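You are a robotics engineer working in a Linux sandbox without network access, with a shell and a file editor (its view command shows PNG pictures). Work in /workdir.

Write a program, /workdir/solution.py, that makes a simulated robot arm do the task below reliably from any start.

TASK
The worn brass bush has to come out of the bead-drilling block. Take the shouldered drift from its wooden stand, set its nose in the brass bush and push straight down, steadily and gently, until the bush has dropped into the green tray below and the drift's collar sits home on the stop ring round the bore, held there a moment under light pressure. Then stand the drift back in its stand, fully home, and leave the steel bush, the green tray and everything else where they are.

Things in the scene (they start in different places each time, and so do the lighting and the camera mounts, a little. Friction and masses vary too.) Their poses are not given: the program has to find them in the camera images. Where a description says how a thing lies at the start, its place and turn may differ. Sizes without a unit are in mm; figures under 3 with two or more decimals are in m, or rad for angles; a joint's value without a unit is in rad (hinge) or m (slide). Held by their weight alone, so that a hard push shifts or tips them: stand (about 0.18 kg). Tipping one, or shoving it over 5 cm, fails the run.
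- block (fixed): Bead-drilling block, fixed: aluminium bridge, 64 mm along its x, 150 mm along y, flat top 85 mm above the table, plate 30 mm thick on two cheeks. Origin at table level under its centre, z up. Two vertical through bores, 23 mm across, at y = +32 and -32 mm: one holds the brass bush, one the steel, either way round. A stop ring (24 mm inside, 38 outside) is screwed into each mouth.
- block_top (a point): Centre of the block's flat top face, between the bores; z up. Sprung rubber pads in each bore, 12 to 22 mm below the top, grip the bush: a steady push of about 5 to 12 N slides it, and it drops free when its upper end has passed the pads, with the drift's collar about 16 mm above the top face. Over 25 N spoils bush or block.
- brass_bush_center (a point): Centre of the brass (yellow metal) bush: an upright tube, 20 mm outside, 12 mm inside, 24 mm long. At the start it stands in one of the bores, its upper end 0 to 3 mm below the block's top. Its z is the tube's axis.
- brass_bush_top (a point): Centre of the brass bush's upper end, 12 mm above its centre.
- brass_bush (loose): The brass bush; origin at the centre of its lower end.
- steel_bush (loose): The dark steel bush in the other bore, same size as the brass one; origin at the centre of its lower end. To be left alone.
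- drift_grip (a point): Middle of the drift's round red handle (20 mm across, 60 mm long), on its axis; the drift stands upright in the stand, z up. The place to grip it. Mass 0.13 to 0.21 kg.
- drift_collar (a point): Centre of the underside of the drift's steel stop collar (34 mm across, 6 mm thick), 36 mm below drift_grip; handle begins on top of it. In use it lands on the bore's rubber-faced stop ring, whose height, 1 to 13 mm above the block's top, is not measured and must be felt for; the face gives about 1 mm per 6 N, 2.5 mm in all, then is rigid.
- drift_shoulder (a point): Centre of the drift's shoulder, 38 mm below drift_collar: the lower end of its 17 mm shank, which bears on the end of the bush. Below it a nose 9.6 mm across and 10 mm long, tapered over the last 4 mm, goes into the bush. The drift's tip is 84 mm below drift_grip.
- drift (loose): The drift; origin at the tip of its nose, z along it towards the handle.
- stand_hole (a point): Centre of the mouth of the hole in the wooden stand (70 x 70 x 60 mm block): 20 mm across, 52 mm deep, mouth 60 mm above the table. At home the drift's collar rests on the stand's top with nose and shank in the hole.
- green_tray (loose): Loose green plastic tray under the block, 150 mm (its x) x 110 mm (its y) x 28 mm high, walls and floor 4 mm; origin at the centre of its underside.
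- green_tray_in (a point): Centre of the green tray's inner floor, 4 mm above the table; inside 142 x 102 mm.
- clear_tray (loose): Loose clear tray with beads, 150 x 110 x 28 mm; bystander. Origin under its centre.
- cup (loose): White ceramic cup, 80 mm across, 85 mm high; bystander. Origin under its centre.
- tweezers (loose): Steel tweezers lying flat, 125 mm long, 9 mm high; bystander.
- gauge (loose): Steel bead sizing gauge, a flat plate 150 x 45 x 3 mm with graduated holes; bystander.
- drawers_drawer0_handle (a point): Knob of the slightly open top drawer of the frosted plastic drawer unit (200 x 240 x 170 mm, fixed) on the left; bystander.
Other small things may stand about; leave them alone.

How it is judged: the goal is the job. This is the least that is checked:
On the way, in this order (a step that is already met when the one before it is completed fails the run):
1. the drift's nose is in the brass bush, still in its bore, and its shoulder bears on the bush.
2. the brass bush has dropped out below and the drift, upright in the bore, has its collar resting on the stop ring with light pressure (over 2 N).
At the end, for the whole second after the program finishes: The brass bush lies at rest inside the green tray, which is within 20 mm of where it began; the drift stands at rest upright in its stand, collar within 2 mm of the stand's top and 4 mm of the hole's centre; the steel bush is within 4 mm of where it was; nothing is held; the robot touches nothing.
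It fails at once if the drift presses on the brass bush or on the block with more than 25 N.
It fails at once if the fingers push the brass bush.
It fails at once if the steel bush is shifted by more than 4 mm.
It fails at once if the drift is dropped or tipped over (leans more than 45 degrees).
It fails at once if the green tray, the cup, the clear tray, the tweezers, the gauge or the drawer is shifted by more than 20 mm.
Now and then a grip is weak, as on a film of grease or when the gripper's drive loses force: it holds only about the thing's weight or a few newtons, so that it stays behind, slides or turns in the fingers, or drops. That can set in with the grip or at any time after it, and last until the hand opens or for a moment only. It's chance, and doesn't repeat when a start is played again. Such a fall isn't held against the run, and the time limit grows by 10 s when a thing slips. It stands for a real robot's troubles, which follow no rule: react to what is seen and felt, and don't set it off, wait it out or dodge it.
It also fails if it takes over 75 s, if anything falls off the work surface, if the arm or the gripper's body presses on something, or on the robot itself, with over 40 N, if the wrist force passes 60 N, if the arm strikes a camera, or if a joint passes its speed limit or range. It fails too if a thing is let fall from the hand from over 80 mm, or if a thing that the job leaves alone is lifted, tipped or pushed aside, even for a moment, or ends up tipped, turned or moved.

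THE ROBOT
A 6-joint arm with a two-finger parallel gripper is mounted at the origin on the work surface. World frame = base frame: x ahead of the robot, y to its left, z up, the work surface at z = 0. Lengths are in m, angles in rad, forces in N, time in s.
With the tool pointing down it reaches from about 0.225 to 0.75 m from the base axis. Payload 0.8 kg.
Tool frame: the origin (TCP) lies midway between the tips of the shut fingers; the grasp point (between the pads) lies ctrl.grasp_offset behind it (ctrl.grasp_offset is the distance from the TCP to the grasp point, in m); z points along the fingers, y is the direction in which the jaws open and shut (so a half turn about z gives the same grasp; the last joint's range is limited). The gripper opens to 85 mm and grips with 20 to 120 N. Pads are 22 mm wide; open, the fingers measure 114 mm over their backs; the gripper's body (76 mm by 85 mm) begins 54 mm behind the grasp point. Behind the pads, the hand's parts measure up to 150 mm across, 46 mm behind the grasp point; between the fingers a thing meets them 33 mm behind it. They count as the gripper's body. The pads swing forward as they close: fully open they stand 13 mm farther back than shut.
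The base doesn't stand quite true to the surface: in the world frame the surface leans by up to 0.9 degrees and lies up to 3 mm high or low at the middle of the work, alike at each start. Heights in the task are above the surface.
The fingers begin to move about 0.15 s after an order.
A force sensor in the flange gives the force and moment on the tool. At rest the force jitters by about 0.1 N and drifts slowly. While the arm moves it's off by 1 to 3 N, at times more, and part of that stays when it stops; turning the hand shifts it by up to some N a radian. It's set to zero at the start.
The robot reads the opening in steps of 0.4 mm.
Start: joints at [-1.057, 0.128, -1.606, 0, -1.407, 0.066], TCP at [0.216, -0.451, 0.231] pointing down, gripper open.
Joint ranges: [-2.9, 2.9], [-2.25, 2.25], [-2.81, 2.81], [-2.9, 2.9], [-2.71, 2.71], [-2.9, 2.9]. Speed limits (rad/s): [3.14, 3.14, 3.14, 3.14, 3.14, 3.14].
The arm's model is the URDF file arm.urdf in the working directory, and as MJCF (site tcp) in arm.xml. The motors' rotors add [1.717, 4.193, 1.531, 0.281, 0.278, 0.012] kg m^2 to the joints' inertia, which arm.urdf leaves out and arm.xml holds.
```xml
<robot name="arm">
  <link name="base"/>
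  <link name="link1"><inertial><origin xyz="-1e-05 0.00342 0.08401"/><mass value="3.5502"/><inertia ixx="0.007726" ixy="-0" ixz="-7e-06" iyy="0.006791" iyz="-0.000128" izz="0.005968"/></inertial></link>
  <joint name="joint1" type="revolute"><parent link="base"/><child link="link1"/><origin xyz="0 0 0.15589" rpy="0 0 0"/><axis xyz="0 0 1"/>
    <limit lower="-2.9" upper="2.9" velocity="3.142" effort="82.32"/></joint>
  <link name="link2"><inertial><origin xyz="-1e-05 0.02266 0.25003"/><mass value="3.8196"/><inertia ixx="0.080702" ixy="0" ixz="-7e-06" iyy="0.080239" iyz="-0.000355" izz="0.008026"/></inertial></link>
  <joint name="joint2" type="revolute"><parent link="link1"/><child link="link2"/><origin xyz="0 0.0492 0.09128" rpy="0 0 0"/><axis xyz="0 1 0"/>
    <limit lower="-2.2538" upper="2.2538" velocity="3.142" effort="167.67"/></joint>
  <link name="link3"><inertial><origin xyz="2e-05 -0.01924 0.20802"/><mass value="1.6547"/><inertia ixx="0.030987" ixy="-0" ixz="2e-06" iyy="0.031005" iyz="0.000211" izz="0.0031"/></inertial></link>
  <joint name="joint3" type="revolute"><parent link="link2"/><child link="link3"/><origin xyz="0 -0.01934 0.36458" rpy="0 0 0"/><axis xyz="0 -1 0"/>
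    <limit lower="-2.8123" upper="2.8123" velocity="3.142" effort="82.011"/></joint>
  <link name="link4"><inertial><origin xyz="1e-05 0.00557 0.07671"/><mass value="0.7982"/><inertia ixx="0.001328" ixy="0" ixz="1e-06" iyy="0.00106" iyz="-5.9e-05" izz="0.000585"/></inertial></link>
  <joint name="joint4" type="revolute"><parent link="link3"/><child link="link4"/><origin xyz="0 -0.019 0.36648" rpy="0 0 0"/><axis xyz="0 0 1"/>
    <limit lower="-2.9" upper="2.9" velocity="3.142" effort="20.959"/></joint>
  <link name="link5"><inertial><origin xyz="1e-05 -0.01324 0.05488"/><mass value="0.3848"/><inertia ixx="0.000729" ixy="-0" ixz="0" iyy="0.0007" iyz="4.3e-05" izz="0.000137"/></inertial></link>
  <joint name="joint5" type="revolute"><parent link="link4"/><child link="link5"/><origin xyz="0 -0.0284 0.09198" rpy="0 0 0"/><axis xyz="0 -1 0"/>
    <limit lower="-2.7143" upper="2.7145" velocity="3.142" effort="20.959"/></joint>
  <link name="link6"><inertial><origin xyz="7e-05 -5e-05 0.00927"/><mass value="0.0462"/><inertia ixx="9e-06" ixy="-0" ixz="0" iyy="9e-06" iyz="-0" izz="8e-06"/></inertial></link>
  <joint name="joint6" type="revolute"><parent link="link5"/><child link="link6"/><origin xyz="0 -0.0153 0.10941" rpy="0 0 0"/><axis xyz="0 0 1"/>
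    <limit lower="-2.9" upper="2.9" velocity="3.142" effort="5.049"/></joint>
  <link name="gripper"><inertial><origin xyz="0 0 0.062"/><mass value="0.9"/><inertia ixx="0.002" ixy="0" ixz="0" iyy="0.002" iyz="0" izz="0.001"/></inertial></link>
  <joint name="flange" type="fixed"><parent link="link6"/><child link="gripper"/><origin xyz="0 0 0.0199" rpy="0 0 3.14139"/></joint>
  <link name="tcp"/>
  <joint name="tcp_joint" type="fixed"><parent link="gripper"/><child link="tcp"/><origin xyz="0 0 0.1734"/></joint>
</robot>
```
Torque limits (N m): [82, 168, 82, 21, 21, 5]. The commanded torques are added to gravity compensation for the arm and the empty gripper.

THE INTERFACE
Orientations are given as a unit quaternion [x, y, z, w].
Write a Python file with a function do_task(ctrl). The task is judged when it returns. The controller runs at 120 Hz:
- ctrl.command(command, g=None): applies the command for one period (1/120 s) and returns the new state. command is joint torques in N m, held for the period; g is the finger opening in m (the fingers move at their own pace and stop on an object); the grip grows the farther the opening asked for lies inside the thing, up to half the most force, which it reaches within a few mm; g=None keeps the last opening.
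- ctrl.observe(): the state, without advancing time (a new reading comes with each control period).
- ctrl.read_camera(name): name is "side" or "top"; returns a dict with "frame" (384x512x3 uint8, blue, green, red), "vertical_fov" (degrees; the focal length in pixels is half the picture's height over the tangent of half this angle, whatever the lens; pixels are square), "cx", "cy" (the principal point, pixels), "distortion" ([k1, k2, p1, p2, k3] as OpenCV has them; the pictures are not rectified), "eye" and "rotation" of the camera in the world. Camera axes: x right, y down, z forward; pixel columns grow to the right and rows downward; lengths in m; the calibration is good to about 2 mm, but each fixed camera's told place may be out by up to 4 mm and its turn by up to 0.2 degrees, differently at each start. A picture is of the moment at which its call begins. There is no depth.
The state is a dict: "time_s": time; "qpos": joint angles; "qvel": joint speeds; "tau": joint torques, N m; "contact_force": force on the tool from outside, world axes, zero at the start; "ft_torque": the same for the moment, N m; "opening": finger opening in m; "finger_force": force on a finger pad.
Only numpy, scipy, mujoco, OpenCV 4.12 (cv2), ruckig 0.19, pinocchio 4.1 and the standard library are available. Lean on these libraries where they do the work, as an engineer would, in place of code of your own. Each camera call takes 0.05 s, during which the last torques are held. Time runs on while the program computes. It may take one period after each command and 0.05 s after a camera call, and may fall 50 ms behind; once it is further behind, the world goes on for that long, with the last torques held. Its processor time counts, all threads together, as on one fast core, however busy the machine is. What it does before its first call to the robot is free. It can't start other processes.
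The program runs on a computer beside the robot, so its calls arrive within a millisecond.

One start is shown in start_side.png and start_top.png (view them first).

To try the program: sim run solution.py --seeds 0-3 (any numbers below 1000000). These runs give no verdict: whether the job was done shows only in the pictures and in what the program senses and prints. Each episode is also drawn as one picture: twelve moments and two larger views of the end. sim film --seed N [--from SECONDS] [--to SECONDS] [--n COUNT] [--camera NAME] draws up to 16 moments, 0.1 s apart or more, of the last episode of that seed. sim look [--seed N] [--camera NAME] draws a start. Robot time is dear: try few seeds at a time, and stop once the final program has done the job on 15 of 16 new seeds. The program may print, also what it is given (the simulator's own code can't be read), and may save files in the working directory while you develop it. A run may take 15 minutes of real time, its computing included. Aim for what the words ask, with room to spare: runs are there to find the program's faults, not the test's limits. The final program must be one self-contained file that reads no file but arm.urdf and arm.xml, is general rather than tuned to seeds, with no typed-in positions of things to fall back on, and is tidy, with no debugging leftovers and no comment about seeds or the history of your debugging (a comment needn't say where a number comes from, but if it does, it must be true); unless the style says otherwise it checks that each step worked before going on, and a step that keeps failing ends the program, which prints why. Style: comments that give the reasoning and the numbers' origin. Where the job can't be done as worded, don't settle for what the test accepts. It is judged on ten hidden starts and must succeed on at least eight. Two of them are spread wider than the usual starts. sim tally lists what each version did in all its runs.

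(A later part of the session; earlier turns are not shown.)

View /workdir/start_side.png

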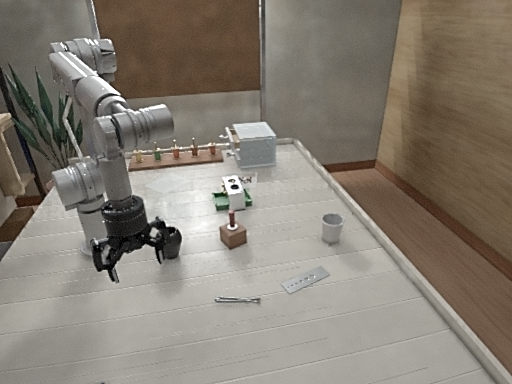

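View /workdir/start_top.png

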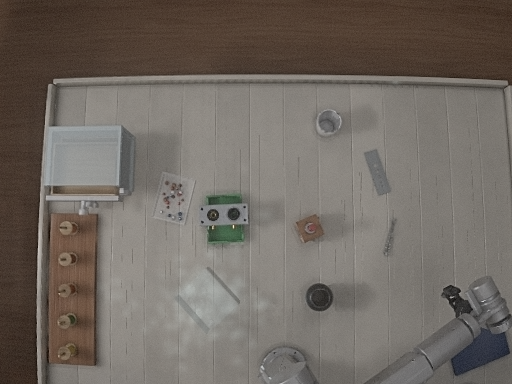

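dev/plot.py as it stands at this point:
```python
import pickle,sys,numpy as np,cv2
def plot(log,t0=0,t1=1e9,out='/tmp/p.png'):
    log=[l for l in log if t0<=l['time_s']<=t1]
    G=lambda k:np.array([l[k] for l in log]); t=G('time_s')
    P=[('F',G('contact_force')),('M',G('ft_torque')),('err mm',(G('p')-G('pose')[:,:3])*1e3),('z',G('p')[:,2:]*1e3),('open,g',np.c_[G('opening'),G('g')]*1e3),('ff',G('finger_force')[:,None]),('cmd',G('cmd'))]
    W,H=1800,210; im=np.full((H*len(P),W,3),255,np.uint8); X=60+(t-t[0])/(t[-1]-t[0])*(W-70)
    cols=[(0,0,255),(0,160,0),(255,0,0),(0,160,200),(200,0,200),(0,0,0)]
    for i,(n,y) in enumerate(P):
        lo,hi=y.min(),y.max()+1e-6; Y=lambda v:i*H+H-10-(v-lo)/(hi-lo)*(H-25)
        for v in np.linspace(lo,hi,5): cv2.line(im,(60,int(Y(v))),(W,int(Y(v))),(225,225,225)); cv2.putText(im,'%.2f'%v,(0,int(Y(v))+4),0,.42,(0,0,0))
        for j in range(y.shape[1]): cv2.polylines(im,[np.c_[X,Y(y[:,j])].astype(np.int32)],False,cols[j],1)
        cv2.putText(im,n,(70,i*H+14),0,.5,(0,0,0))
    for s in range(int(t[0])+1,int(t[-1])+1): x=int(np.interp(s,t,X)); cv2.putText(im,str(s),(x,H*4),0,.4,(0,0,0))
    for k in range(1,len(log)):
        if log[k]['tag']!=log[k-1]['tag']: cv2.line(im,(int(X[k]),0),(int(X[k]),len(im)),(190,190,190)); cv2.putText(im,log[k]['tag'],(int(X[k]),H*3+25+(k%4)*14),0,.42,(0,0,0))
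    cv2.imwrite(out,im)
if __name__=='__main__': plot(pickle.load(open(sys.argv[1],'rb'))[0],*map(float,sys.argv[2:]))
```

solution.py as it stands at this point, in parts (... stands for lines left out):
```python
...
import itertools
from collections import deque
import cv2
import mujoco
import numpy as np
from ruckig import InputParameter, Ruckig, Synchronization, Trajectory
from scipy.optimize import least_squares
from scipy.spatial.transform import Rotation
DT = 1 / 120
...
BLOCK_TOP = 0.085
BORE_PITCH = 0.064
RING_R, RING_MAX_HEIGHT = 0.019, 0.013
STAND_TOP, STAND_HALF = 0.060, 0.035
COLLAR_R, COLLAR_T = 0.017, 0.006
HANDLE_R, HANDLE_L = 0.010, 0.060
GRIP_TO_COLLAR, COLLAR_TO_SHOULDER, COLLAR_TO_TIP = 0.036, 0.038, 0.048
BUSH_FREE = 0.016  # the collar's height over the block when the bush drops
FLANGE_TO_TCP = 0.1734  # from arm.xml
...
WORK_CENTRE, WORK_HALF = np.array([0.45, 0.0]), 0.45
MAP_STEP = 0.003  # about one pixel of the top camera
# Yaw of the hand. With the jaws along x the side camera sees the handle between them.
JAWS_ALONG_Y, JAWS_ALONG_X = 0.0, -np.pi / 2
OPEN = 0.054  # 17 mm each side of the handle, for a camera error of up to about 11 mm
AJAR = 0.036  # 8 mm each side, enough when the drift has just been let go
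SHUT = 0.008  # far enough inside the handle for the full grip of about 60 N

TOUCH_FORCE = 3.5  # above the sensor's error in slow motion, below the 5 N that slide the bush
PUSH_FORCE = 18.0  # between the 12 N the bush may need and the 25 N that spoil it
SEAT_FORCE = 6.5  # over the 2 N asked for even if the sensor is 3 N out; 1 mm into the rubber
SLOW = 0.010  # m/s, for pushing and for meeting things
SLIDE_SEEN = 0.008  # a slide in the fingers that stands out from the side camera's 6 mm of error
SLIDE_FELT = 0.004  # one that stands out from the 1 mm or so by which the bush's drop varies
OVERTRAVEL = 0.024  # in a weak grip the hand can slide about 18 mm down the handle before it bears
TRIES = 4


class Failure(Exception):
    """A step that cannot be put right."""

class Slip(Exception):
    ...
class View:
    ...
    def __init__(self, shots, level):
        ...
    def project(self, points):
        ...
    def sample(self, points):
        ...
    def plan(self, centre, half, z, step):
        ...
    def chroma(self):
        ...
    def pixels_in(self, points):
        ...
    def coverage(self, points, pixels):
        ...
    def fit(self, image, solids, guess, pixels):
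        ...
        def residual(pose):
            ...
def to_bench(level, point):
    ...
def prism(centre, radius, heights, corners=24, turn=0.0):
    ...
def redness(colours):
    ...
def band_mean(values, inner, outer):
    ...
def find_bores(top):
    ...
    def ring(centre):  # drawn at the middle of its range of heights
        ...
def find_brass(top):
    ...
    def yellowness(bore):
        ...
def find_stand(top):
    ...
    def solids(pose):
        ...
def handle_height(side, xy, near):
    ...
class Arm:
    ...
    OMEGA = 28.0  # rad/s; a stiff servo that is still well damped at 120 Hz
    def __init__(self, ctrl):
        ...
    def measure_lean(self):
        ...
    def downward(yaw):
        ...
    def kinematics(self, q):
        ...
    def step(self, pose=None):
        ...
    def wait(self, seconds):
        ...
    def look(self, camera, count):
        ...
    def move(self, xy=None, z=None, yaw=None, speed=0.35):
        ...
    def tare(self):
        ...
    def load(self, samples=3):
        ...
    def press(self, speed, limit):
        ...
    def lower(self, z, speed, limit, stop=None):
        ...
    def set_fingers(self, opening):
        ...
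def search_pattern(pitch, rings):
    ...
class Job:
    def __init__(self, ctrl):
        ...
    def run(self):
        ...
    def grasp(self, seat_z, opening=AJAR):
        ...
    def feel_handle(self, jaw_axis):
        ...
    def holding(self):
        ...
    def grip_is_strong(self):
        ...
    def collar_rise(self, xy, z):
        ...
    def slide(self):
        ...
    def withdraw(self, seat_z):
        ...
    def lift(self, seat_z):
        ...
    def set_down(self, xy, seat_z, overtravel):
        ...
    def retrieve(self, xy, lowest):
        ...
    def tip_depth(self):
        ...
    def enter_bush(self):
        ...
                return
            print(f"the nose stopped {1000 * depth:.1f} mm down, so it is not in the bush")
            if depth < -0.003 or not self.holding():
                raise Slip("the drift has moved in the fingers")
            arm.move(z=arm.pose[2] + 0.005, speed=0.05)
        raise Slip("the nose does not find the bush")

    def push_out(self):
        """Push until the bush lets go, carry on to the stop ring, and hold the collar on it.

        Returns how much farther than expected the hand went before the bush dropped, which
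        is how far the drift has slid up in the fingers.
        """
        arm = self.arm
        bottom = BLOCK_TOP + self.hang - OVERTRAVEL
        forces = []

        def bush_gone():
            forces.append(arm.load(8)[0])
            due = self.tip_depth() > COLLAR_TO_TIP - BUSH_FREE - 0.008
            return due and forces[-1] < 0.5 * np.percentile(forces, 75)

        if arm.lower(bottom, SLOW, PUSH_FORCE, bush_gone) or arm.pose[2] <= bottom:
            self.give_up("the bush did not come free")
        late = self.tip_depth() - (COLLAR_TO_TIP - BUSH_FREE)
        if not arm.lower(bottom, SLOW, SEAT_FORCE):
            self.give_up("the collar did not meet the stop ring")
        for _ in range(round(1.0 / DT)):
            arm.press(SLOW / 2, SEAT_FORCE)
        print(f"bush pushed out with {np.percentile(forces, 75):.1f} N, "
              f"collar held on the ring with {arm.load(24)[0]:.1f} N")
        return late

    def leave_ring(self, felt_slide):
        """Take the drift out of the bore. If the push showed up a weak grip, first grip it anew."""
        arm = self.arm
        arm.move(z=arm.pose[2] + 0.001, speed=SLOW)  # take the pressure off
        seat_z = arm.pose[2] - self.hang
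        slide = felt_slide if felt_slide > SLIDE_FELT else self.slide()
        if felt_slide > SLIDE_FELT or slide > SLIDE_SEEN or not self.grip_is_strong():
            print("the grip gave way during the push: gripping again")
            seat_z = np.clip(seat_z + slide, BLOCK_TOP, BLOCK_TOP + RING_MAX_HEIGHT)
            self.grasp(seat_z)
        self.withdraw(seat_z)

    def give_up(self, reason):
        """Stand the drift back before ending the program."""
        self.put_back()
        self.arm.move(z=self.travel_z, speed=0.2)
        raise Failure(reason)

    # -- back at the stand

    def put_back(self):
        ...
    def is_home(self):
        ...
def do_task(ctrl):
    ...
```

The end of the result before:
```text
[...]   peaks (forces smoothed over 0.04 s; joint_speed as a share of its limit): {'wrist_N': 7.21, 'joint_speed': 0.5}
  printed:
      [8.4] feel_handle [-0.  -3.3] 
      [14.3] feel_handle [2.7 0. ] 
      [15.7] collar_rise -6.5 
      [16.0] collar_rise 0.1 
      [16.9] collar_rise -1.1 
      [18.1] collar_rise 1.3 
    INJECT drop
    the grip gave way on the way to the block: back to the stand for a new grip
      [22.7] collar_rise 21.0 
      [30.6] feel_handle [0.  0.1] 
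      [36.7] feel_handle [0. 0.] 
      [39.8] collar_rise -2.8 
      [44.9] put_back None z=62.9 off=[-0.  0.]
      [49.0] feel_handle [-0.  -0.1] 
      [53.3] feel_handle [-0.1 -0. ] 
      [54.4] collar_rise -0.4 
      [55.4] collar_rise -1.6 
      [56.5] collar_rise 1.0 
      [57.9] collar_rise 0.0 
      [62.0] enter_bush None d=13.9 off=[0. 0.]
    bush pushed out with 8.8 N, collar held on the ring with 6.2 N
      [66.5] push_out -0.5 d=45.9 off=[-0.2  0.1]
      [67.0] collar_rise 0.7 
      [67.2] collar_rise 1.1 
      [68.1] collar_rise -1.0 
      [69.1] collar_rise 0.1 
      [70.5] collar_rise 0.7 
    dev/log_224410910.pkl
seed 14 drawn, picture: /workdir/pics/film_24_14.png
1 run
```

```bash
cd /workdir; python3 - <<'E'
s=open('solution.py').read()
def rep(a,b):
    global s
    assert s.count(a)==1,a
    s=s.replace(a,b)
def between(a,b,new):
    global s
    i=s.index(a); j=s.index(b,i); s=s[:i]+new+s[j:]
rep("PUSH_FORCE = 18.0","PUSH_FORCE = 16.0")
between("SLIDE_FELT =","OVERTRAVEL =","")
between("    def push_out","    def give_up",'''    def push_out(self):
        """Push until the bush lets go, carry on to the stop ring, and hold the collar on it.

        Returns whether everything was felt at the depth where it belongs, which it is unless
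        the drift has slid in the fingers.
        """
        arm = self.arm
        bottom = BLOCK_TOP + self.hang - OVERTRAVEL
        drop_depth = COLLAR_TO_TIP - BUSH_FREE
        start_depth, forces = self.tip_depth(), []

        def bush_gone():
            forces.append(arm.load(8)[0])
            return self.tip_depth() > drop_depth - 0.008 and forces[-1] < 0.5 * np.percentile(forces, 75)

        arm.lower(bottom, SLOW, PUSH_FORCE, bush_gone)
        # The shoulder meets the bush with the tip 10 to 13 mm down; the drop repeats to about 1 mm.
        as_expected = start_depth < 0.016 and abs(self.tip_depth() - drop_depth) < 0.0025 and forces[-1] < 5
        # A sliding grip can mimic or mask the drop. Then only a push that would move the bush
        # tells the ring from it.
        met = arm.lower(bottom, SLOW, SEAT_FORCE if as_expected else PUSH_FORCE)
        if not met or self.tip_depth() < drop_depth:
            self.give_up("the collar did not come down on the stop ring")
        for _ in range(round((1.0 if as_expected else 2.0) / DT)):  # easing off takes a second
            arm.press(SLOW / 2, SEAT_FORCE)
        print(f"bush pushed out with {np.percentile(forces, 75):.1f} N, "
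              f"collar held on the ring with {arm.load(24)[0]:.1f} N")
        return as_expected

    def leave_ring(self, grip_held):
        """Take the drift out of the bore. If the push showed up a weak grip, first grip it anew."""
        arm = self.arm
        arm.move(z=arm.pose[2] + 0.001, speed=SLOW)  # take the pressure off
        seat_z, slide = arm.pose[2] - self.hang, self.slide()
        if not grip_held or slide > SLIDE_SEEN:
            print("the grip gave way during the push: gripping again")
            seat_z = np.clip(seat_z + slide, BLOCK_TOP, BLOCK_TOP + RING_MAX_HEIGHT)
            self.grasp(seat_z)
        self.withdraw(seat_z)

''')
open('solution.py','w').write(s)
E
mk(){ cat dev/inj.py > /tmp/i.py; echo "$2" >> /tmp/i.py; python3 dev/wrap.py /tmp/i.py; cp dev/run.py dev/run$1.py; }
mk A "
_td=Job.tip_depth; _n=[0]
def td(j):
    d=_td(j)
    if d>0.024 and not _n[0]: _n[0]=1; W.on=.0205; W.left=70; print('INJECT mid-push')
    return d
Job.tip_depth=td"
mk C "before('push_out',1,weak(.0205))"
sim run dev/runA.py --seeds 15 | grep -v 'collar_rise\|feel'; sim run dev/runC.py --seeds 16| grep -v 'collar_rise\|feel'; python3 dev/plot.py $(ls -t dev/log_2*|sed -n 2p) 19 34
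```

View /tmp/p.png

```bash
cd /workdir; sed -n '/^class Arm/,$p' solution.py; sed -n 1,58p solution.py
```

```text
seed 15: ran (50.81 s, 0.68 s of it while the program computed)
  peaks (forces smoothed over 0.04 s; joint_speed as a share of its limit): {'wrist_N': 18.0, 'joint_speed': 0.5}
  printed:
      [24.1] enter_bush None d=11.1 off=[-0.1  0. ]
    INJECT mid-push
    bush pushed out with 8.6 N, collar held on the ring with 6.6 N
      [29.7] push_out 0.0 d=43.1 off=[-0.4  0.2]
    the grip gave way during the push: gripping again
      [48.2] put_back None z=58.1 off=[-0.  0.]
    the drift is back in its stand
    dev/log_224554096.pkl
seed 15 drawn, picture: /workdir/pics/film_25_15.png
1 run
seed 16: ran (52.02 s, 0.49 s of it while the program computed)
  peaks (forces smoothed over 0.04 s; joint_speed as a share of its limit): {'wrist_N': 18.46, 'joint_speed': 0.5}
  printed:
      [23.2] enter_bush None d=10.4 off=[-0.7  0.5]
    INJECT push_out
    bush pushed out with 7.3 N, collar held on the ring with 6.6 N
      [30.6] push_out 0.0 d=58.0 off=[-1.   0.5]
    the grip gave way during the push: gripping again
      [49.4] put_back None z=57.7 off=[-0. -0.]
    the drift is back in its stand
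    dev/log_224658466.pkl
seed 16 drawn, picture: /workdir/pics/film_26_16.png
1 run
```

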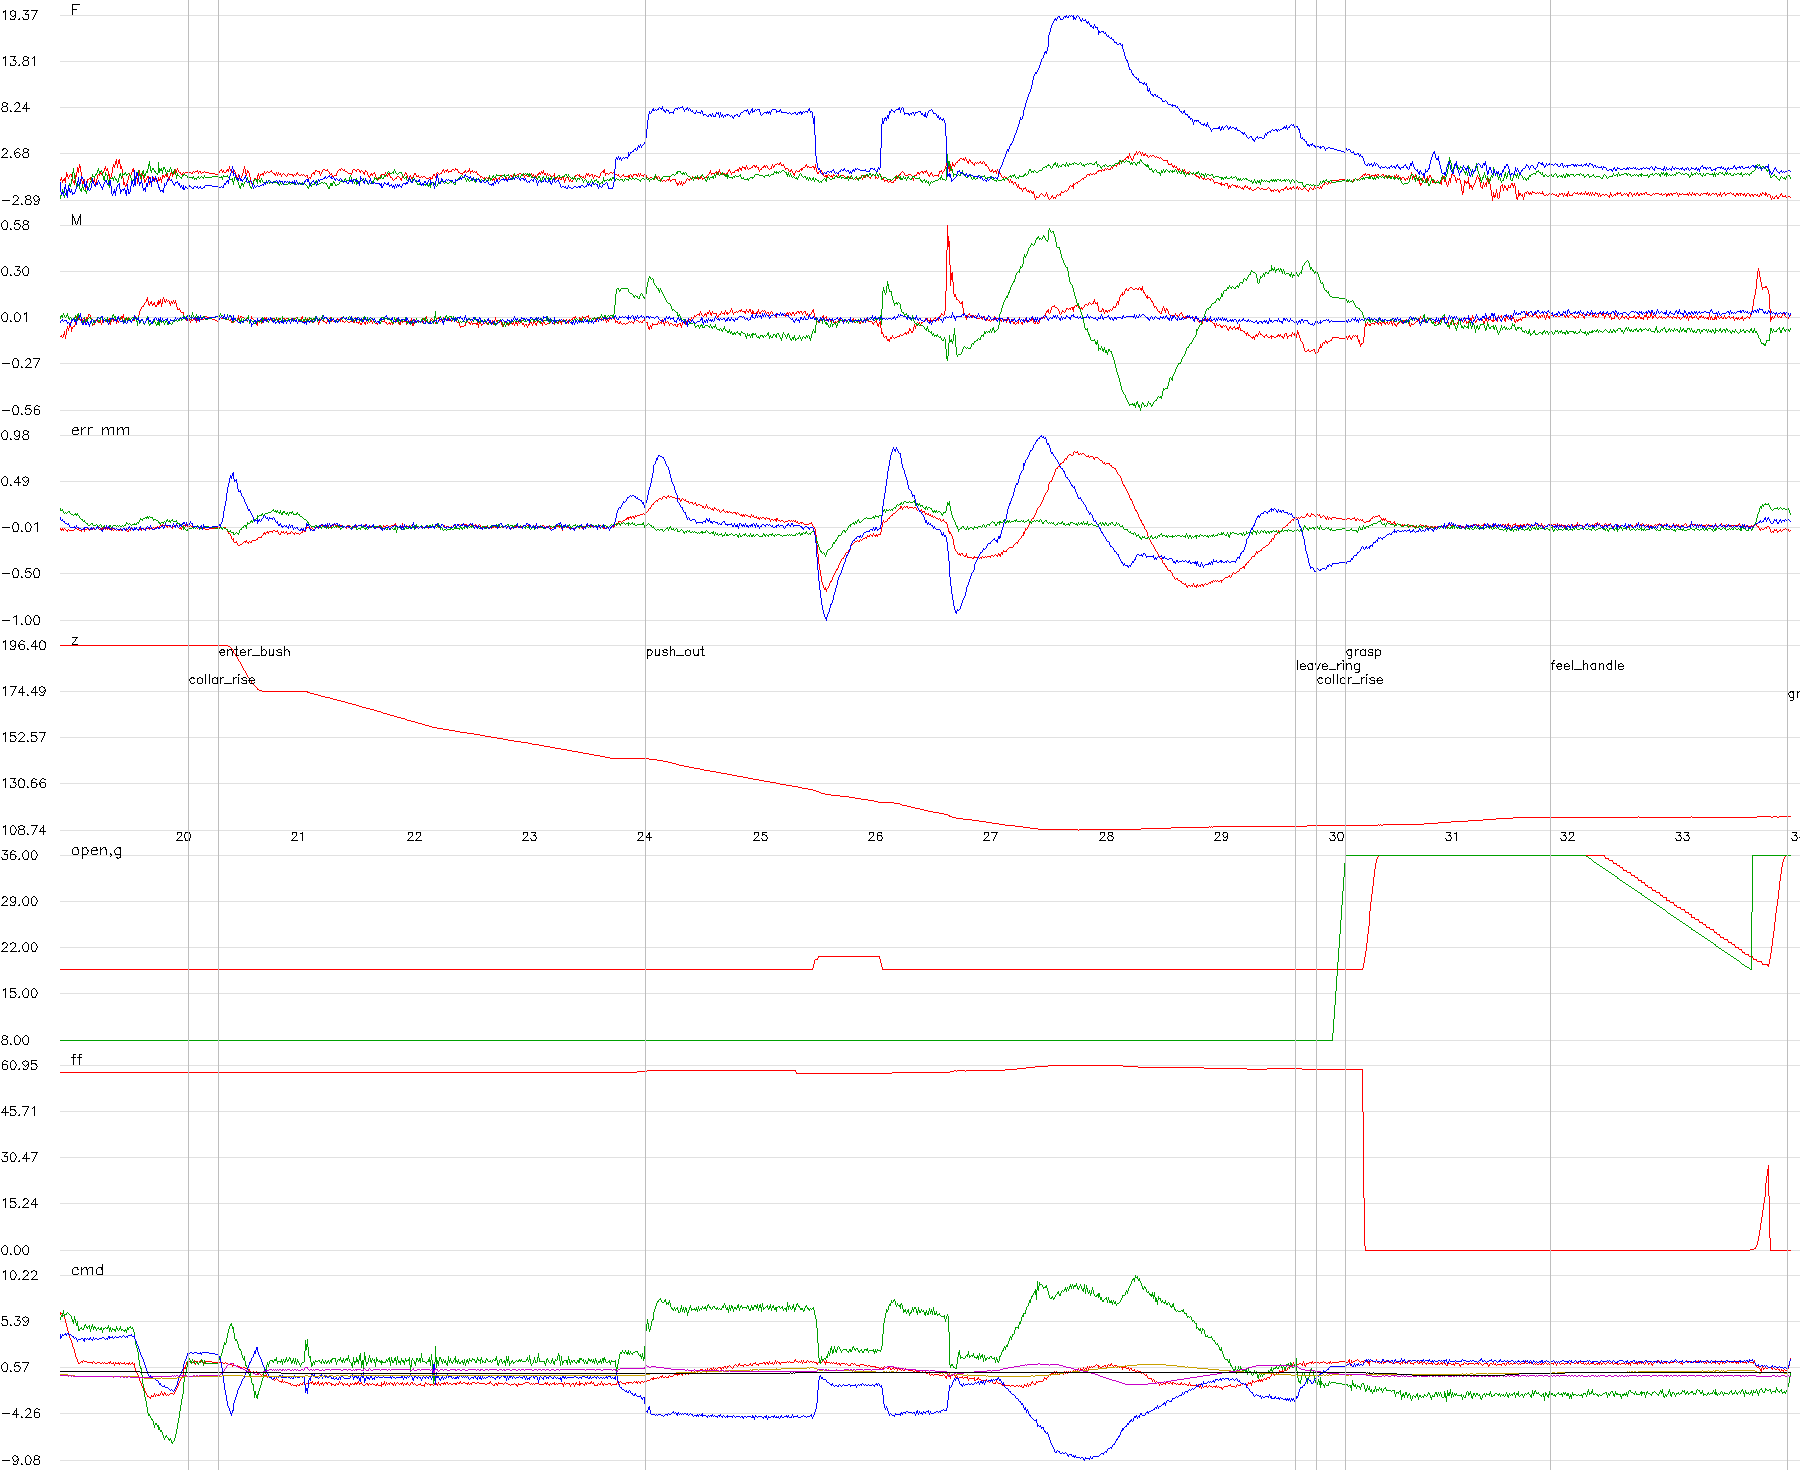

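```text
class Arm:
    """Torque control of the downward-pointing hand along a reference (x, y, z, yaw) of the TCP."""

    OMEGA = 28.0  # rad/s; a stiff servo that is still well damped at 120 Hz

    def __init__(self, ctrl):
        self.ctrl = ctrl
        self.model = mujoco.MjModel.from_xml_path("arm.xml")
        self.model.opt.disableflags |= mujoco.mjtDisableBit.mjDSBL_CONSTRAINT
        self.data = mujoco.MjData(self.model)
        self.level = self.measure_lean()
        self.model.opt.gravity[:] = 0  # the robot compensates it
        self.model.body_pos[1] = to_bench(self.level, self.model.body_pos[1])
        self.model.body_quat[1] = np.roll(self.level.as_quat(), 1)

        self.state = ctrl.observe()
        self.q, self.qd, self.integral = np.array(self.state["qpos"]), np.zeros(6), np.zeros(6)
        position, rotation, _ = self.kinematics(self.q)
        self.pose = np.append(position, np.arctan2(*rotation.apply([1, 0, 0])[1::-1]))
        self.tilt, self.fade = (rotation * self.downward(self.pose[3]).inv()).as_rotvec(), 0.0
        self.torques = deque([np.zeros(6)], maxlen=8)
        self.descent, self.opening = 0.0, None
        self.wrenches, self.bias = deque(maxlen=24), np.zeros(6)

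    def measure_lean(self):
        """The turn that levels the world frame.

        With nothing commanded the joint torques are the gravity compensation, which is
        linear in the gravity vector. The bench is level, so that vector is its normal.
        """
        states = [self.ctrl.command(np.zeros(6)) for _ in range(48)]
        self.data.qpos[:] = states[-1]["qpos"]
        columns = []
        for axis in np.eye(3):
            self.model.opt.gravity[:] = 9.81 * axis
            mujoco.mj_forward(self.model, self.data)
            columns.append(self.data.qfrc_bias.copy())
        torque = np.mean([s["tau"] for s in states], axis=0)
        slope = np.linalg.lstsq(np.column_stack(columns[:2]), torque + columns[2], rcond=None)[0]
        if np.linalg.norm(slope) > np.radians(1.2):  # more than the base can lean: not believable
            return Rotation.identity()
        return Rotation.from_rotvec([-slope[1], slope[0], 0])

    @staticmethod
    def downward(yaw):
        return Rotation.from_euler("xz", [np.pi, yaw])

    def kinematics(self, q):
        self.data.qpos[:] = q
        mujoco.mj_kinematics(self.model, self.data)
        mujoco.mj_comPos(self.model, self.data)
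        jacobian = np.zeros((6, 6))
        mujoco.mj_jacSite(self.model, self.data, jacobian[:3], jacobian[3:], 0)
        return self.data.site_xpos[0].copy(), Rotation.from_matrix(self.data.site_xmat[0].reshape(3, 3)), jacobian

    def step(self, pose=None):
        """One control period: inverse kinematics of the reference, then computed torque with PID."""
        pose = self.pose if pose is None else np.array(pose, float)
        self.pose, self.descent = pose, (self.pose[2] - pose[2]) / DT
        self.fade = min(self.fade + DT / 0.6, 1)  # the hand's starting tilt fades out without a jolt
        goal = Rotation.from_rotvec(self.tilt * np.cos(self.fade * np.pi / 2) ** 2) * self.downward(self.pose[3])
        q = self.q.copy()
        for _ in range(2):
            position, rotation, jacobian = self.kinematics(q)
            q += np.linalg.solve(jacobian, np.r_[self.pose[:3] - position, (goal * rotation.inv()).as_rotvec()])
        qd = (q - self.q) / DT
        if np.any(np.abs(q) > self.model.jnt_range[:, 1] - 0.05) or np.abs(qd).max() > 2.8:
            raise Failure("the hand cannot reach the place")
        error = self.q - self.state["qpos"]
        self.integral += error * DT  # works off joint friction and the drift's weight
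        self.data.qpos[:], self.data.qvel[:] = self.state["qpos"], self.state["qvel"]
        self.data.qacc[:] = (np.clip((qd - self.qd) / DT, -15, 15)
                             + self.OMEGA ** 2 * (error + 6 * self.integral)
                             + 1.7 * self.OMEGA * ((qd + self.qd) / 2 - self.state["qvel"]))
        mujoco.mj_inverse(self.model, self.data)
        self.q, self.qd = q, qd
        self.torques.append(self.data.qfrc_inverse.copy())
        self.state = self.ctrl.command(self.torques[-1], self.opening)
        self.wrenches.append(self.level.apply([self.state["contact_force"], self.state["ft_torque"]]).ravel())

    def wait(self, seconds):
        for _ in range(round(seconds / DT)):
            self.step()

    def look(self, camera, count):
        """A view taken at rest. The servo is off meanwhile, so a steady holding torque is left on."""
        if self.fade > 0:  # the arm has been moving
            self.wait(0.15)
        self.ctrl.command(np.mean(self.torques, axis=0), self.opening)
        shots = [self.ctrl.read_camera(camera) for _ in range(count)]
        self.state = self.ctrl.observe()
        return View(shots, self.level)

    def move(self, xy=None, z=None, yaw=None, speed=0.35):
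        """A straight, jerk-limited move; what is not given stays as it is."""
        goal = self.pose.copy()
        for part, value in ((slice(0, 2), xy), (2, z), (3, yaw)):
            if value is not None:
                goal[part] = value
        request, path = InputParameter(4), Trajectory(4)
        request.current_position, request.target_position = self.pose.tolist(), goal.tolist()
        request.max_velocity = [speed] * 3 + [1.6]
        request.max_acceleration = [1.0] * 3 + [6.0]
        request.max_jerk = [8.0] * 3 + [40.0]
        request.synchronization = Synchronization.Phase
        Ruckig(4).calculate(request, path)
        for t in np.arange(DT, path.duration + DT, DT):
            self.step(path.at_time(min(t, path.duration))[0])

    def tare(self):
        """Zero the wrist sensor at rest, as every move leaves it a new offset."""
        self.wait(0.3)
        self.bias = np.mean(self.wrenches, axis=0)

    def load(self, samples=3):
        """The upward force on the tool, and the moment that side forces make at the flange.

        The moment is returned as a vector along the side force. Motion disturbs it far less
        than it does the force reading itself.
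        """
        wrench = np.mean(list(self.wrenches)[-samples:], axis=0) - self.bias
        return wrench[2], np.array([-wrench[4], wrench[3]])

    def press(self, speed, limit):
        """One period of going down, pressing no harder than limit and giving way sideways."""
        force, moment = self.load()
        # Slow down over the last 3.5 N, and speed up only gradually.
        rate = min(speed * np.clip((limit - force) / 3.5, -0.4, 1), self.descent + 0.4 * DT)
        # Give 1.5 mm/s per N of side force at the drift's tip, beyond a dead band for noise.
        side = moment / (FLANGE_TO_TCP + 0.07)
        give = 0.0015 * np.clip(side - np.clip(side, -0.35, 0.35), -4, 4)
        self.step(self.pose + np.array([*give, -rate, 0]) * DT)

    def lower(self, z, speed, limit, stop=None):
        """Press down to z, or until stop() is true; returns True if something stopped the hand first."""
        heights, pace = deque(maxlen=30), speed
        for _ in range(round((abs(self.pose[2] - z) / speed + 4) / DT)):
            if self.pose[2] <= z or (stop and stop()):
                return False
            heights.append(self.pose[2])
            at_rest = len(heights) == heights.maxlen and heights[0] - heights[-1] < 0.0002
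            if at_rest and self.load()[0] > limit - 1:
                return True
            # Once the limit is met, go on at a crawl: on a hard contact the full speed would chatter.
            pace = SLOW / 2 if self.load()[0] > limit else min(pace + 0.01 * DT, speed)
            self.press(min(pace, 0.004 + np.sqrt(0.5 * (self.pose[2] - z))), limit)  # brake before z
        return True

    def set_fingers(self, opening):
        """Order an opening and wait out the fingers' 0.15 s lag and their travel, at 0.1 m/s."""
        self.opening = opening
        self.wait(0.2 + abs(opening - self.state["opening"]) / 0.1)


# ---------------------------------------------------------------- the job

def search_pattern(pitch, rings):
    """Offsets to try for an insertion: the spot itself, then hexagonal rings round it."""
    return np.vstack([np.zeros((1, 2))] + [prism((0, 0), n * pitch, [0], 6 * n)[:, :2] for n in range(1, rings + 1)])


class Job:
    def __init__(self, ctrl):
        self.arm = Arm(ctrl)
        # The TCP's height over the collar's underside. The grip is 3 mm above the handle's
        # middle, or the palm could meet the handle's top where the surface lies high.
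        self.hang = GRIP_TO_COLLAR + 0.003 - ctrl.grasp_offset
        # Carried, the tip clears the highest stop ring by 30 mm.
        self.travel_z = BLOCK_TOP + RING_MAX_HEIGHT + 0.030 + COLLAR_TO_TIP + self.hang
        self.stand = self.bore = None  # xy, in the arm's own reckoning once the handle has been felt
        self.side_error = 0.0  # the side camera's error in height, taken with the drift at home

    def run(self):
        arm = self.arm
        top = arm.look("top", 4)
        seen_stand, seen_bore = find_stand(top), find_brass(top)
        arm.opening = OPEN
        arm.move(seen_stand, self.travel_z, JAWS_ALONG_Y)
        self.stand = self.grasp(STAND_TOP, OPEN)
        self.bore = seen_bore + self.stand - seen_stand
        self.side_error = self.collar_rise(self.stand, STAND_TOP) or 0.0

        for _ in range(TRIES):
            self.withdraw(STAND_TOP)
            try:
                self.enter_bush()
                break
            except Slip as slip:
                print(f"{slip}: back to the stand for a new grip")
            if not self.holding():
                self.retrieve(self.bore, BLOCK_TOP + BUSH_FREE)
            self.put_back()
            self.grasp(STAND_TOP)
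        else:
            raise Failure("the drift keeps slipping or missing the bush")

        self.leave_ring(self.push_out())

        self.put_back()
        if not self.is_home():
            print("the drift is not seen at home: standing it in once more")
            self.retrieve(self.stand, STAND_TOP)
            self.put_back()
            if not self.is_home():
                raise Failure("the drift is not seen at home in its stand")
        print("the drift is back in its stand")

    # -- gripping

    def grasp(self, seat_z, opening=AJAR):
        """Centre the hand by touch on the drift, whose collar is at seat_z, and grip it; returns its xy."""
        arm = self.arm
        arm.set_fingers(opening)
        grip_z, above = seat_z + self.hang, seat_z + COLLAR_T + HANDLE_L + 0.012
        arm.move(z=np.clip(arm.pose[2], grip_z, above), yaw=JAWS_ALONG_Y)
        if arm.pose[2] > grip_z + 0.001:
            arm.tare()
            arm.lower(grip_z, 3 * SLOW, PUSH_FORCE, lambda: arm.load()[0] > 5)
            if arm.pose[2] > grip_z:
                arm.move(z=self.travel_z, speed=0.1)
                raise Failure("the hand met something while going down round the handle")

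        arm.move(arm.pose[:2] + self.feel_handle(np.array([0.0, 1.0])), speed=0.05)
        arm.set_fingers(2 * HANDLE_R + 0.0006)  # the other pad undoes the touch's nudge
        arm.set_fingers(opening)
        arm.move(yaw=JAWS_ALONG_X)
        arm.move(arm.pose[:2] + self.feel_handle(np.array([1.0, 0.0])), speed=0.05)

        arm.set_fingers(2 * HANDLE_R + 0.004)
        while arm.opening > SHUT:  # the last part gently, so as not to knock the drift
            arm.opening -= 0.04 * DT
            arm.step()
        arm.wait(0.1)
        if not self.holding():
            raise Failure("the fingers shut on nothing")
        return arm.pose[:2].copy()

    def feel_handle(self, jaw_axis):
        """Close slowly until one pad touches; returns the handle's offset along the jaws.

        The opening at that moment gives the size of the offset, the wrist moment its side.
        At 12 mm/s the fingers' lag nudges the handle by 1 mm, within its play in the hole.
        """
        arm = self.arm
        opening = arm.opening
        arm.tare()
        while arm.state["finger_force"] < 0.05:
            if arm.opening < HANDLE_R:
                raise Failure("no handle between the fingers")
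            arm.opening -= 0.012 * DT
            arm.step()
        offset = max(arm.state["opening"] / 2 - HANDLE_R, 0)
        arm.opening = opening
        arm.wait(0.1)
        side = np.sign(arm.load(10)[1] @ jaw_axis)
        arm.wait(0.2)
        return side * offset * jaw_axis

    def holding(self):
        return abs(self.arm.state["opening"] - 2 * HANDLE_R) < 0.005

    def grip_is_strong(self):
        return self.holding() and self.arm.state["finger_force"] > 20  # the least a sound grip gives

    def collar_rise(self, xy, z):
        """How far above z the side camera has the collar (to about 6 mm); None if it sees no handle."""
        middle = handle_height(self.arm.look("side", 2), xy, z + GRIP_TO_COLLAR)
        return None if middle is None else middle - GRIP_TO_COLLAR - z - self.side_error

    def slide(self):
        """How far the drift has slid up in the fingers; 0 if the camera can't tell."""
        return self.collar_rise(self.arm.pose[:2], self.arm.pose[2] - self.hang) or 0.0

    def withdraw(self, seat_z):
        """Lift the drift off its seat (stand or ring), with a new grip if it doesn't come along."""
        for _ in range(TRIES):
            if self.grip_is_strong() and self.lift(seat_z):
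                return
            print("the grip does not hold the drift: gripping it again")
            if self.holding():
                self.set_down(self.arm.pose[:2].copy(), seat_z, 0.001)
            self.grasp(seat_z)
        raise Failure("the drift keeps slipping out of the grip")

    def lift(self, seat_z):
        """Rise to the travelling height; stops and returns False if the drift lags behind."""
        before = self.slide()
        # A first check after 25 mm, with the shank still in its hole, where a slip does no harm.
        for z, speed in ((seat_z + self.hang + 0.025, 0.05), (self.travel_z, 0.15)):
            self.arm.move(z=z, speed=speed)
            if not self.grip_is_strong() or self.slide() - before < -SLIDE_SEEN:
                return False
        return True

    def set_down(self, xy, seat_z, overtravel):
        """Lower the drift into the hole at xy until its collar rests on the seat, and let go.

        The collar is on its seat when it stops the hand, or when the hand has gone past that
        height by overtravel, as it does by sliding down the handle in a weak grip.
        """
        arm = self.arm
        home = seat_z + self.hang
        # The shoulder catching on the hole's mouth stops the hand 38 mm higher than the collar does.
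        caught = home - min(self.slide(), 0) + COLLAR_TO_SHOULDER / 2
        clear = caught + COLLAR_TO_TIP - COLLAR_TO_SHOULDER / 2 + SLIDE_SEEN
        arm.move(z=min(arm.pose[2], clear), speed=0.15)
        # The shank has 1.5 mm of play each side in the stand: tries 2 mm apart leave no gap.
        for offset in search_pattern(0.002, 2):
            arm.move(xy + offset, speed=0.05)
            arm.tare()
            arm.lower(home - overtravel, 1.6 * SLOW, TOUCH_FORCE, lambda: not self.holding())
            if arm.pose[2] < caught or not self.holding():
                arm.set_fingers(AJAR)
                return
            print("the drift caught on the mouth of the hole")
            arm.move(z=arm.pose[2] + 0.003, speed=0.05)
        raise Failure("the drift does not go into the hole")

    def retrieve(self, xy, lowest):
        """Grip a drift that is standing at xy with its collar at the given height or above."""
        self.arm.move(z=self.travel_z + 0.02)
        rise = self.collar_rise(xy, lowest)
        if rise is None or rise < -2 * SLIDE_SEEN:
            raise Failure("the drift has dropped and is not standing in a hole")
        self.grasp(lowest + max(rise, 0), OPEN)

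    # -- at the block

    def tip_depth(self):
        """How far the tip is below the block's top."""
        return BLOCK_TOP - (self.arm.pose[2] - self.hang - COLLAR_TO_TIP)

    def enter_bush(self):
        """Set the nose in the bush, until the shoulder bears on it."""
        arm = self.arm
        flush = BLOCK_TOP + COLLAR_TO_TIP + self.hang  # the TCP's height with the tip at the block's top
        arm.move(self.bore)
        if not self.grip_is_strong() or self.slide() < -1.5 * SLIDE_SEEN:
            raise Slip("the grip gave way on the way to the block")
        arm.move(z=flush + RING_MAX_HEIGHT + SLIDE_SEEN, speed=0.1)
        arm.tare()
        arm.lower(flush + 0.004, 1.6 * SLOW, TOUCH_FORCE)
        for offset in search_pattern(0.003, 1):
            if offset.any():
                arm.move(self.bore + offset, speed=0.05)
                arm.tare()
            arm.lower(flush - 0.025, SLOW, TOUCH_FORCE)
            # On the bush's rim the tip stops 0 to 3 mm down; in the bush, at least 10 mm.
            depth = self.tip_depth()
            if depth > 0.0065 and self.holding():
                return
            print(f"the nose stopped {1000 * depth:.1f} mm down, so it is not in the bush")
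            if depth < -0.003 or not self.holding():
                raise Slip("the drift has moved in the fingers")
            arm.move(z=arm.pose[2] + 0.005, speed=0.05)
        raise Slip("the nose does not find the bush")

    def push_out(self):
        """Push until the bush lets go, carry on to the stop ring, and hold the collar on it.

        Returns whether everything was felt at the depth where it belongs, which it is unless
        the drift has slid in the fingers.
        """
        arm = self.arm
        bottom = BLOCK_TOP + self.hang - OVERTRAVEL
        drop_depth = COLLAR_TO_TIP - BUSH_FREE
        start_depth, forces = self.tip_depth(), []

        def bush_gone():
            forces.append(arm.load(8)[0])
            return self.tip_depth() > drop_depth - 0.008 and forces[-1] < 0.5 * np.percentile(forces, 75)

        arm.lower(bottom, SLOW, PUSH_FORCE, bush_gone)
        # The shoulder meets the bush with the tip 10 to 13 mm down; the drop repeats to about 1 mm.
        as_expected = start_depth < 0.016 and abs(self.tip_depth() - drop_depth) < 0.0025 and forces[-1] < 5
        # A sliding grip can mimic or mask the drop. Then only a push that would move the bush
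        # tells the ring from it.
        met = arm.lower(bottom, SLOW, SEAT_FORCE if as_expected else PUSH_FORCE)
        if not met or self.tip_depth() < drop_depth:
            self.give_up("the collar did not come down on the stop ring")
        for _ in range(round((1.0 if as_expected else 2.0) / DT)):  # easing off takes a second
            arm.press(SLOW / 2, SEAT_FORCE)
        print(f"bush pushed out with {np.percentile(forces, 75):.1f} N, "
              f"collar held on the ring with {arm.load(24)[0]:.1f} N")
        return as_expected

    def leave_ring(self, grip_held):
        """Take the drift out of the bore. If the push showed up a weak grip, first grip it anew."""
        arm = self.arm
        arm.move(z=arm.pose[2] + 0.001, speed=SLOW)  # take the pressure off
        seat_z, slide = arm.pose[2] - self.hang, self.slide()
        if not grip_held or slide > SLIDE_SEEN:
            print("the grip gave way during the push: gripping again")
            seat_z = np.clip(seat_z + slide, BLOCK_TOP, BLOCK_TOP + RING_MAX_HEIGHT)
            self.grasp(seat_z)
        self.withdraw(seat_z)

    def give_up(self, reason):
        """Stand the drift back before ending the program."""
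        self.put_back()
        self.arm.move(z=self.travel_z, speed=0.2)
        raise Failure(reason)

    # -- back at the stand

    def put_back(self):
        self.arm.move(z=self.travel_z, speed=0.1)
        self.arm.move(self.stand)
        if self.holding():
            self.set_down(self.stand, STAND_TOP, OVERTRAVEL)

    def is_home(self):
        self.arm.move(z=self.travel_z, speed=0.2)
        rise = self.collar_rise(self.stand, STAND_TOP)
        return rise is not None and abs(rise) < SLIDE_SEEN


def do_task(ctrl):
    try:
        Job(ctrl).run()
    except Failure as failure:
        print(f"stopped: {failure}")
"""Push the brass bush out of the drilling block with the drift, and put the drift back.

The top camera places things to within about a centimetre, but the nose must meet the bush
to within about 3 mm. Nearly all of that error is one shift common to the whole picture, so
the fingers feel where the drift's handle really is, and the same shift is applied to the
bore. Heights along the way are felt with the wrist sensor, and the side camera checks that
the drift has not slid in the fingers.

Lengths are in m, forces in N. Positions are in the bench frame: the world frame with the
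base's lean taken out, so that the surface is level at z = 0 (give or take 3 mm).
"""
import itertools
from collections import deque

import cv2
import mujoco
import numpy as np
from ruckig import InputParameter, Ruckig, Synchronization, Trajectory
from scipy.optimize import least_squares
from scipy.spatial.transform import Rotation

DT = 1 / 120

# Sizes from the task description.
BLOCK_TOP = 0.085
BORE_PITCH = 0.064
RING_R, RING_MAX_HEIGHT = 0.019, 0.013
STAND_TOP, STAND_HALF = 0.060, 0.035
COLLAR_R, COLLAR_T = 0.017, 0.006
HANDLE_R, HANDLE_L = 0.010, 0.060
GRIP_TO_COLLAR, COLLAR_TO_SHOULDER, COLLAR_TO_TIP = 0.036, 0.038, 0.048
BUSH_FREE = 0.016  # the collar's height over the block when the bush drops
FLANGE_TO_TCP = 0.1734  # from arm.xml

# The square that is searched for things covers the arm's reach ahead of the base.
WORK_CENTRE, WORK_HALF = np.array([0.45, 0.0]), 0.45
MAP_STEP = 0.003  # about one pixel of the top camera

# Yaw of the hand. With the jaws along x the side camera sees the handle between them.
JAWS_ALONG_Y, JAWS_ALONG_X = 0.0, -np.pi / 2
OPEN = 0.054  # 17 mm each side of the handle, for a camera error of up to about 11 mm
AJAR = 0.036  # 8 mm each side, enough when the drift has just been let go
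SHUT = 0.008  # far enough inside the handle for the full grip of about 60 N

TOUCH_FORCE = 3.5  # above the sensor's error in slow motion, below the 5 N that slide the bush
PUSH_FORCE = 16.0  # between the 12 N the bush may need and the 25 N that spoil it
SEAT_FORCE = 6.5  # over the 2 N asked for even if the sensor is 3 N out; 1 mm into the rubber
SLOW = 0.010  # m/s, for pushing and for meeting things
SLIDE_SEEN = 0.008  # a slide in the fingers that stands out from the side camera's 6 mm of error
OVERTRAVEL = 0.024  # in a weak grip the hand can slide about 18 mm down the handle before it bears
TRIES = 4


class Failure(Exception):
    """A step that cannot be put right."""


class Slip(Exception):
```

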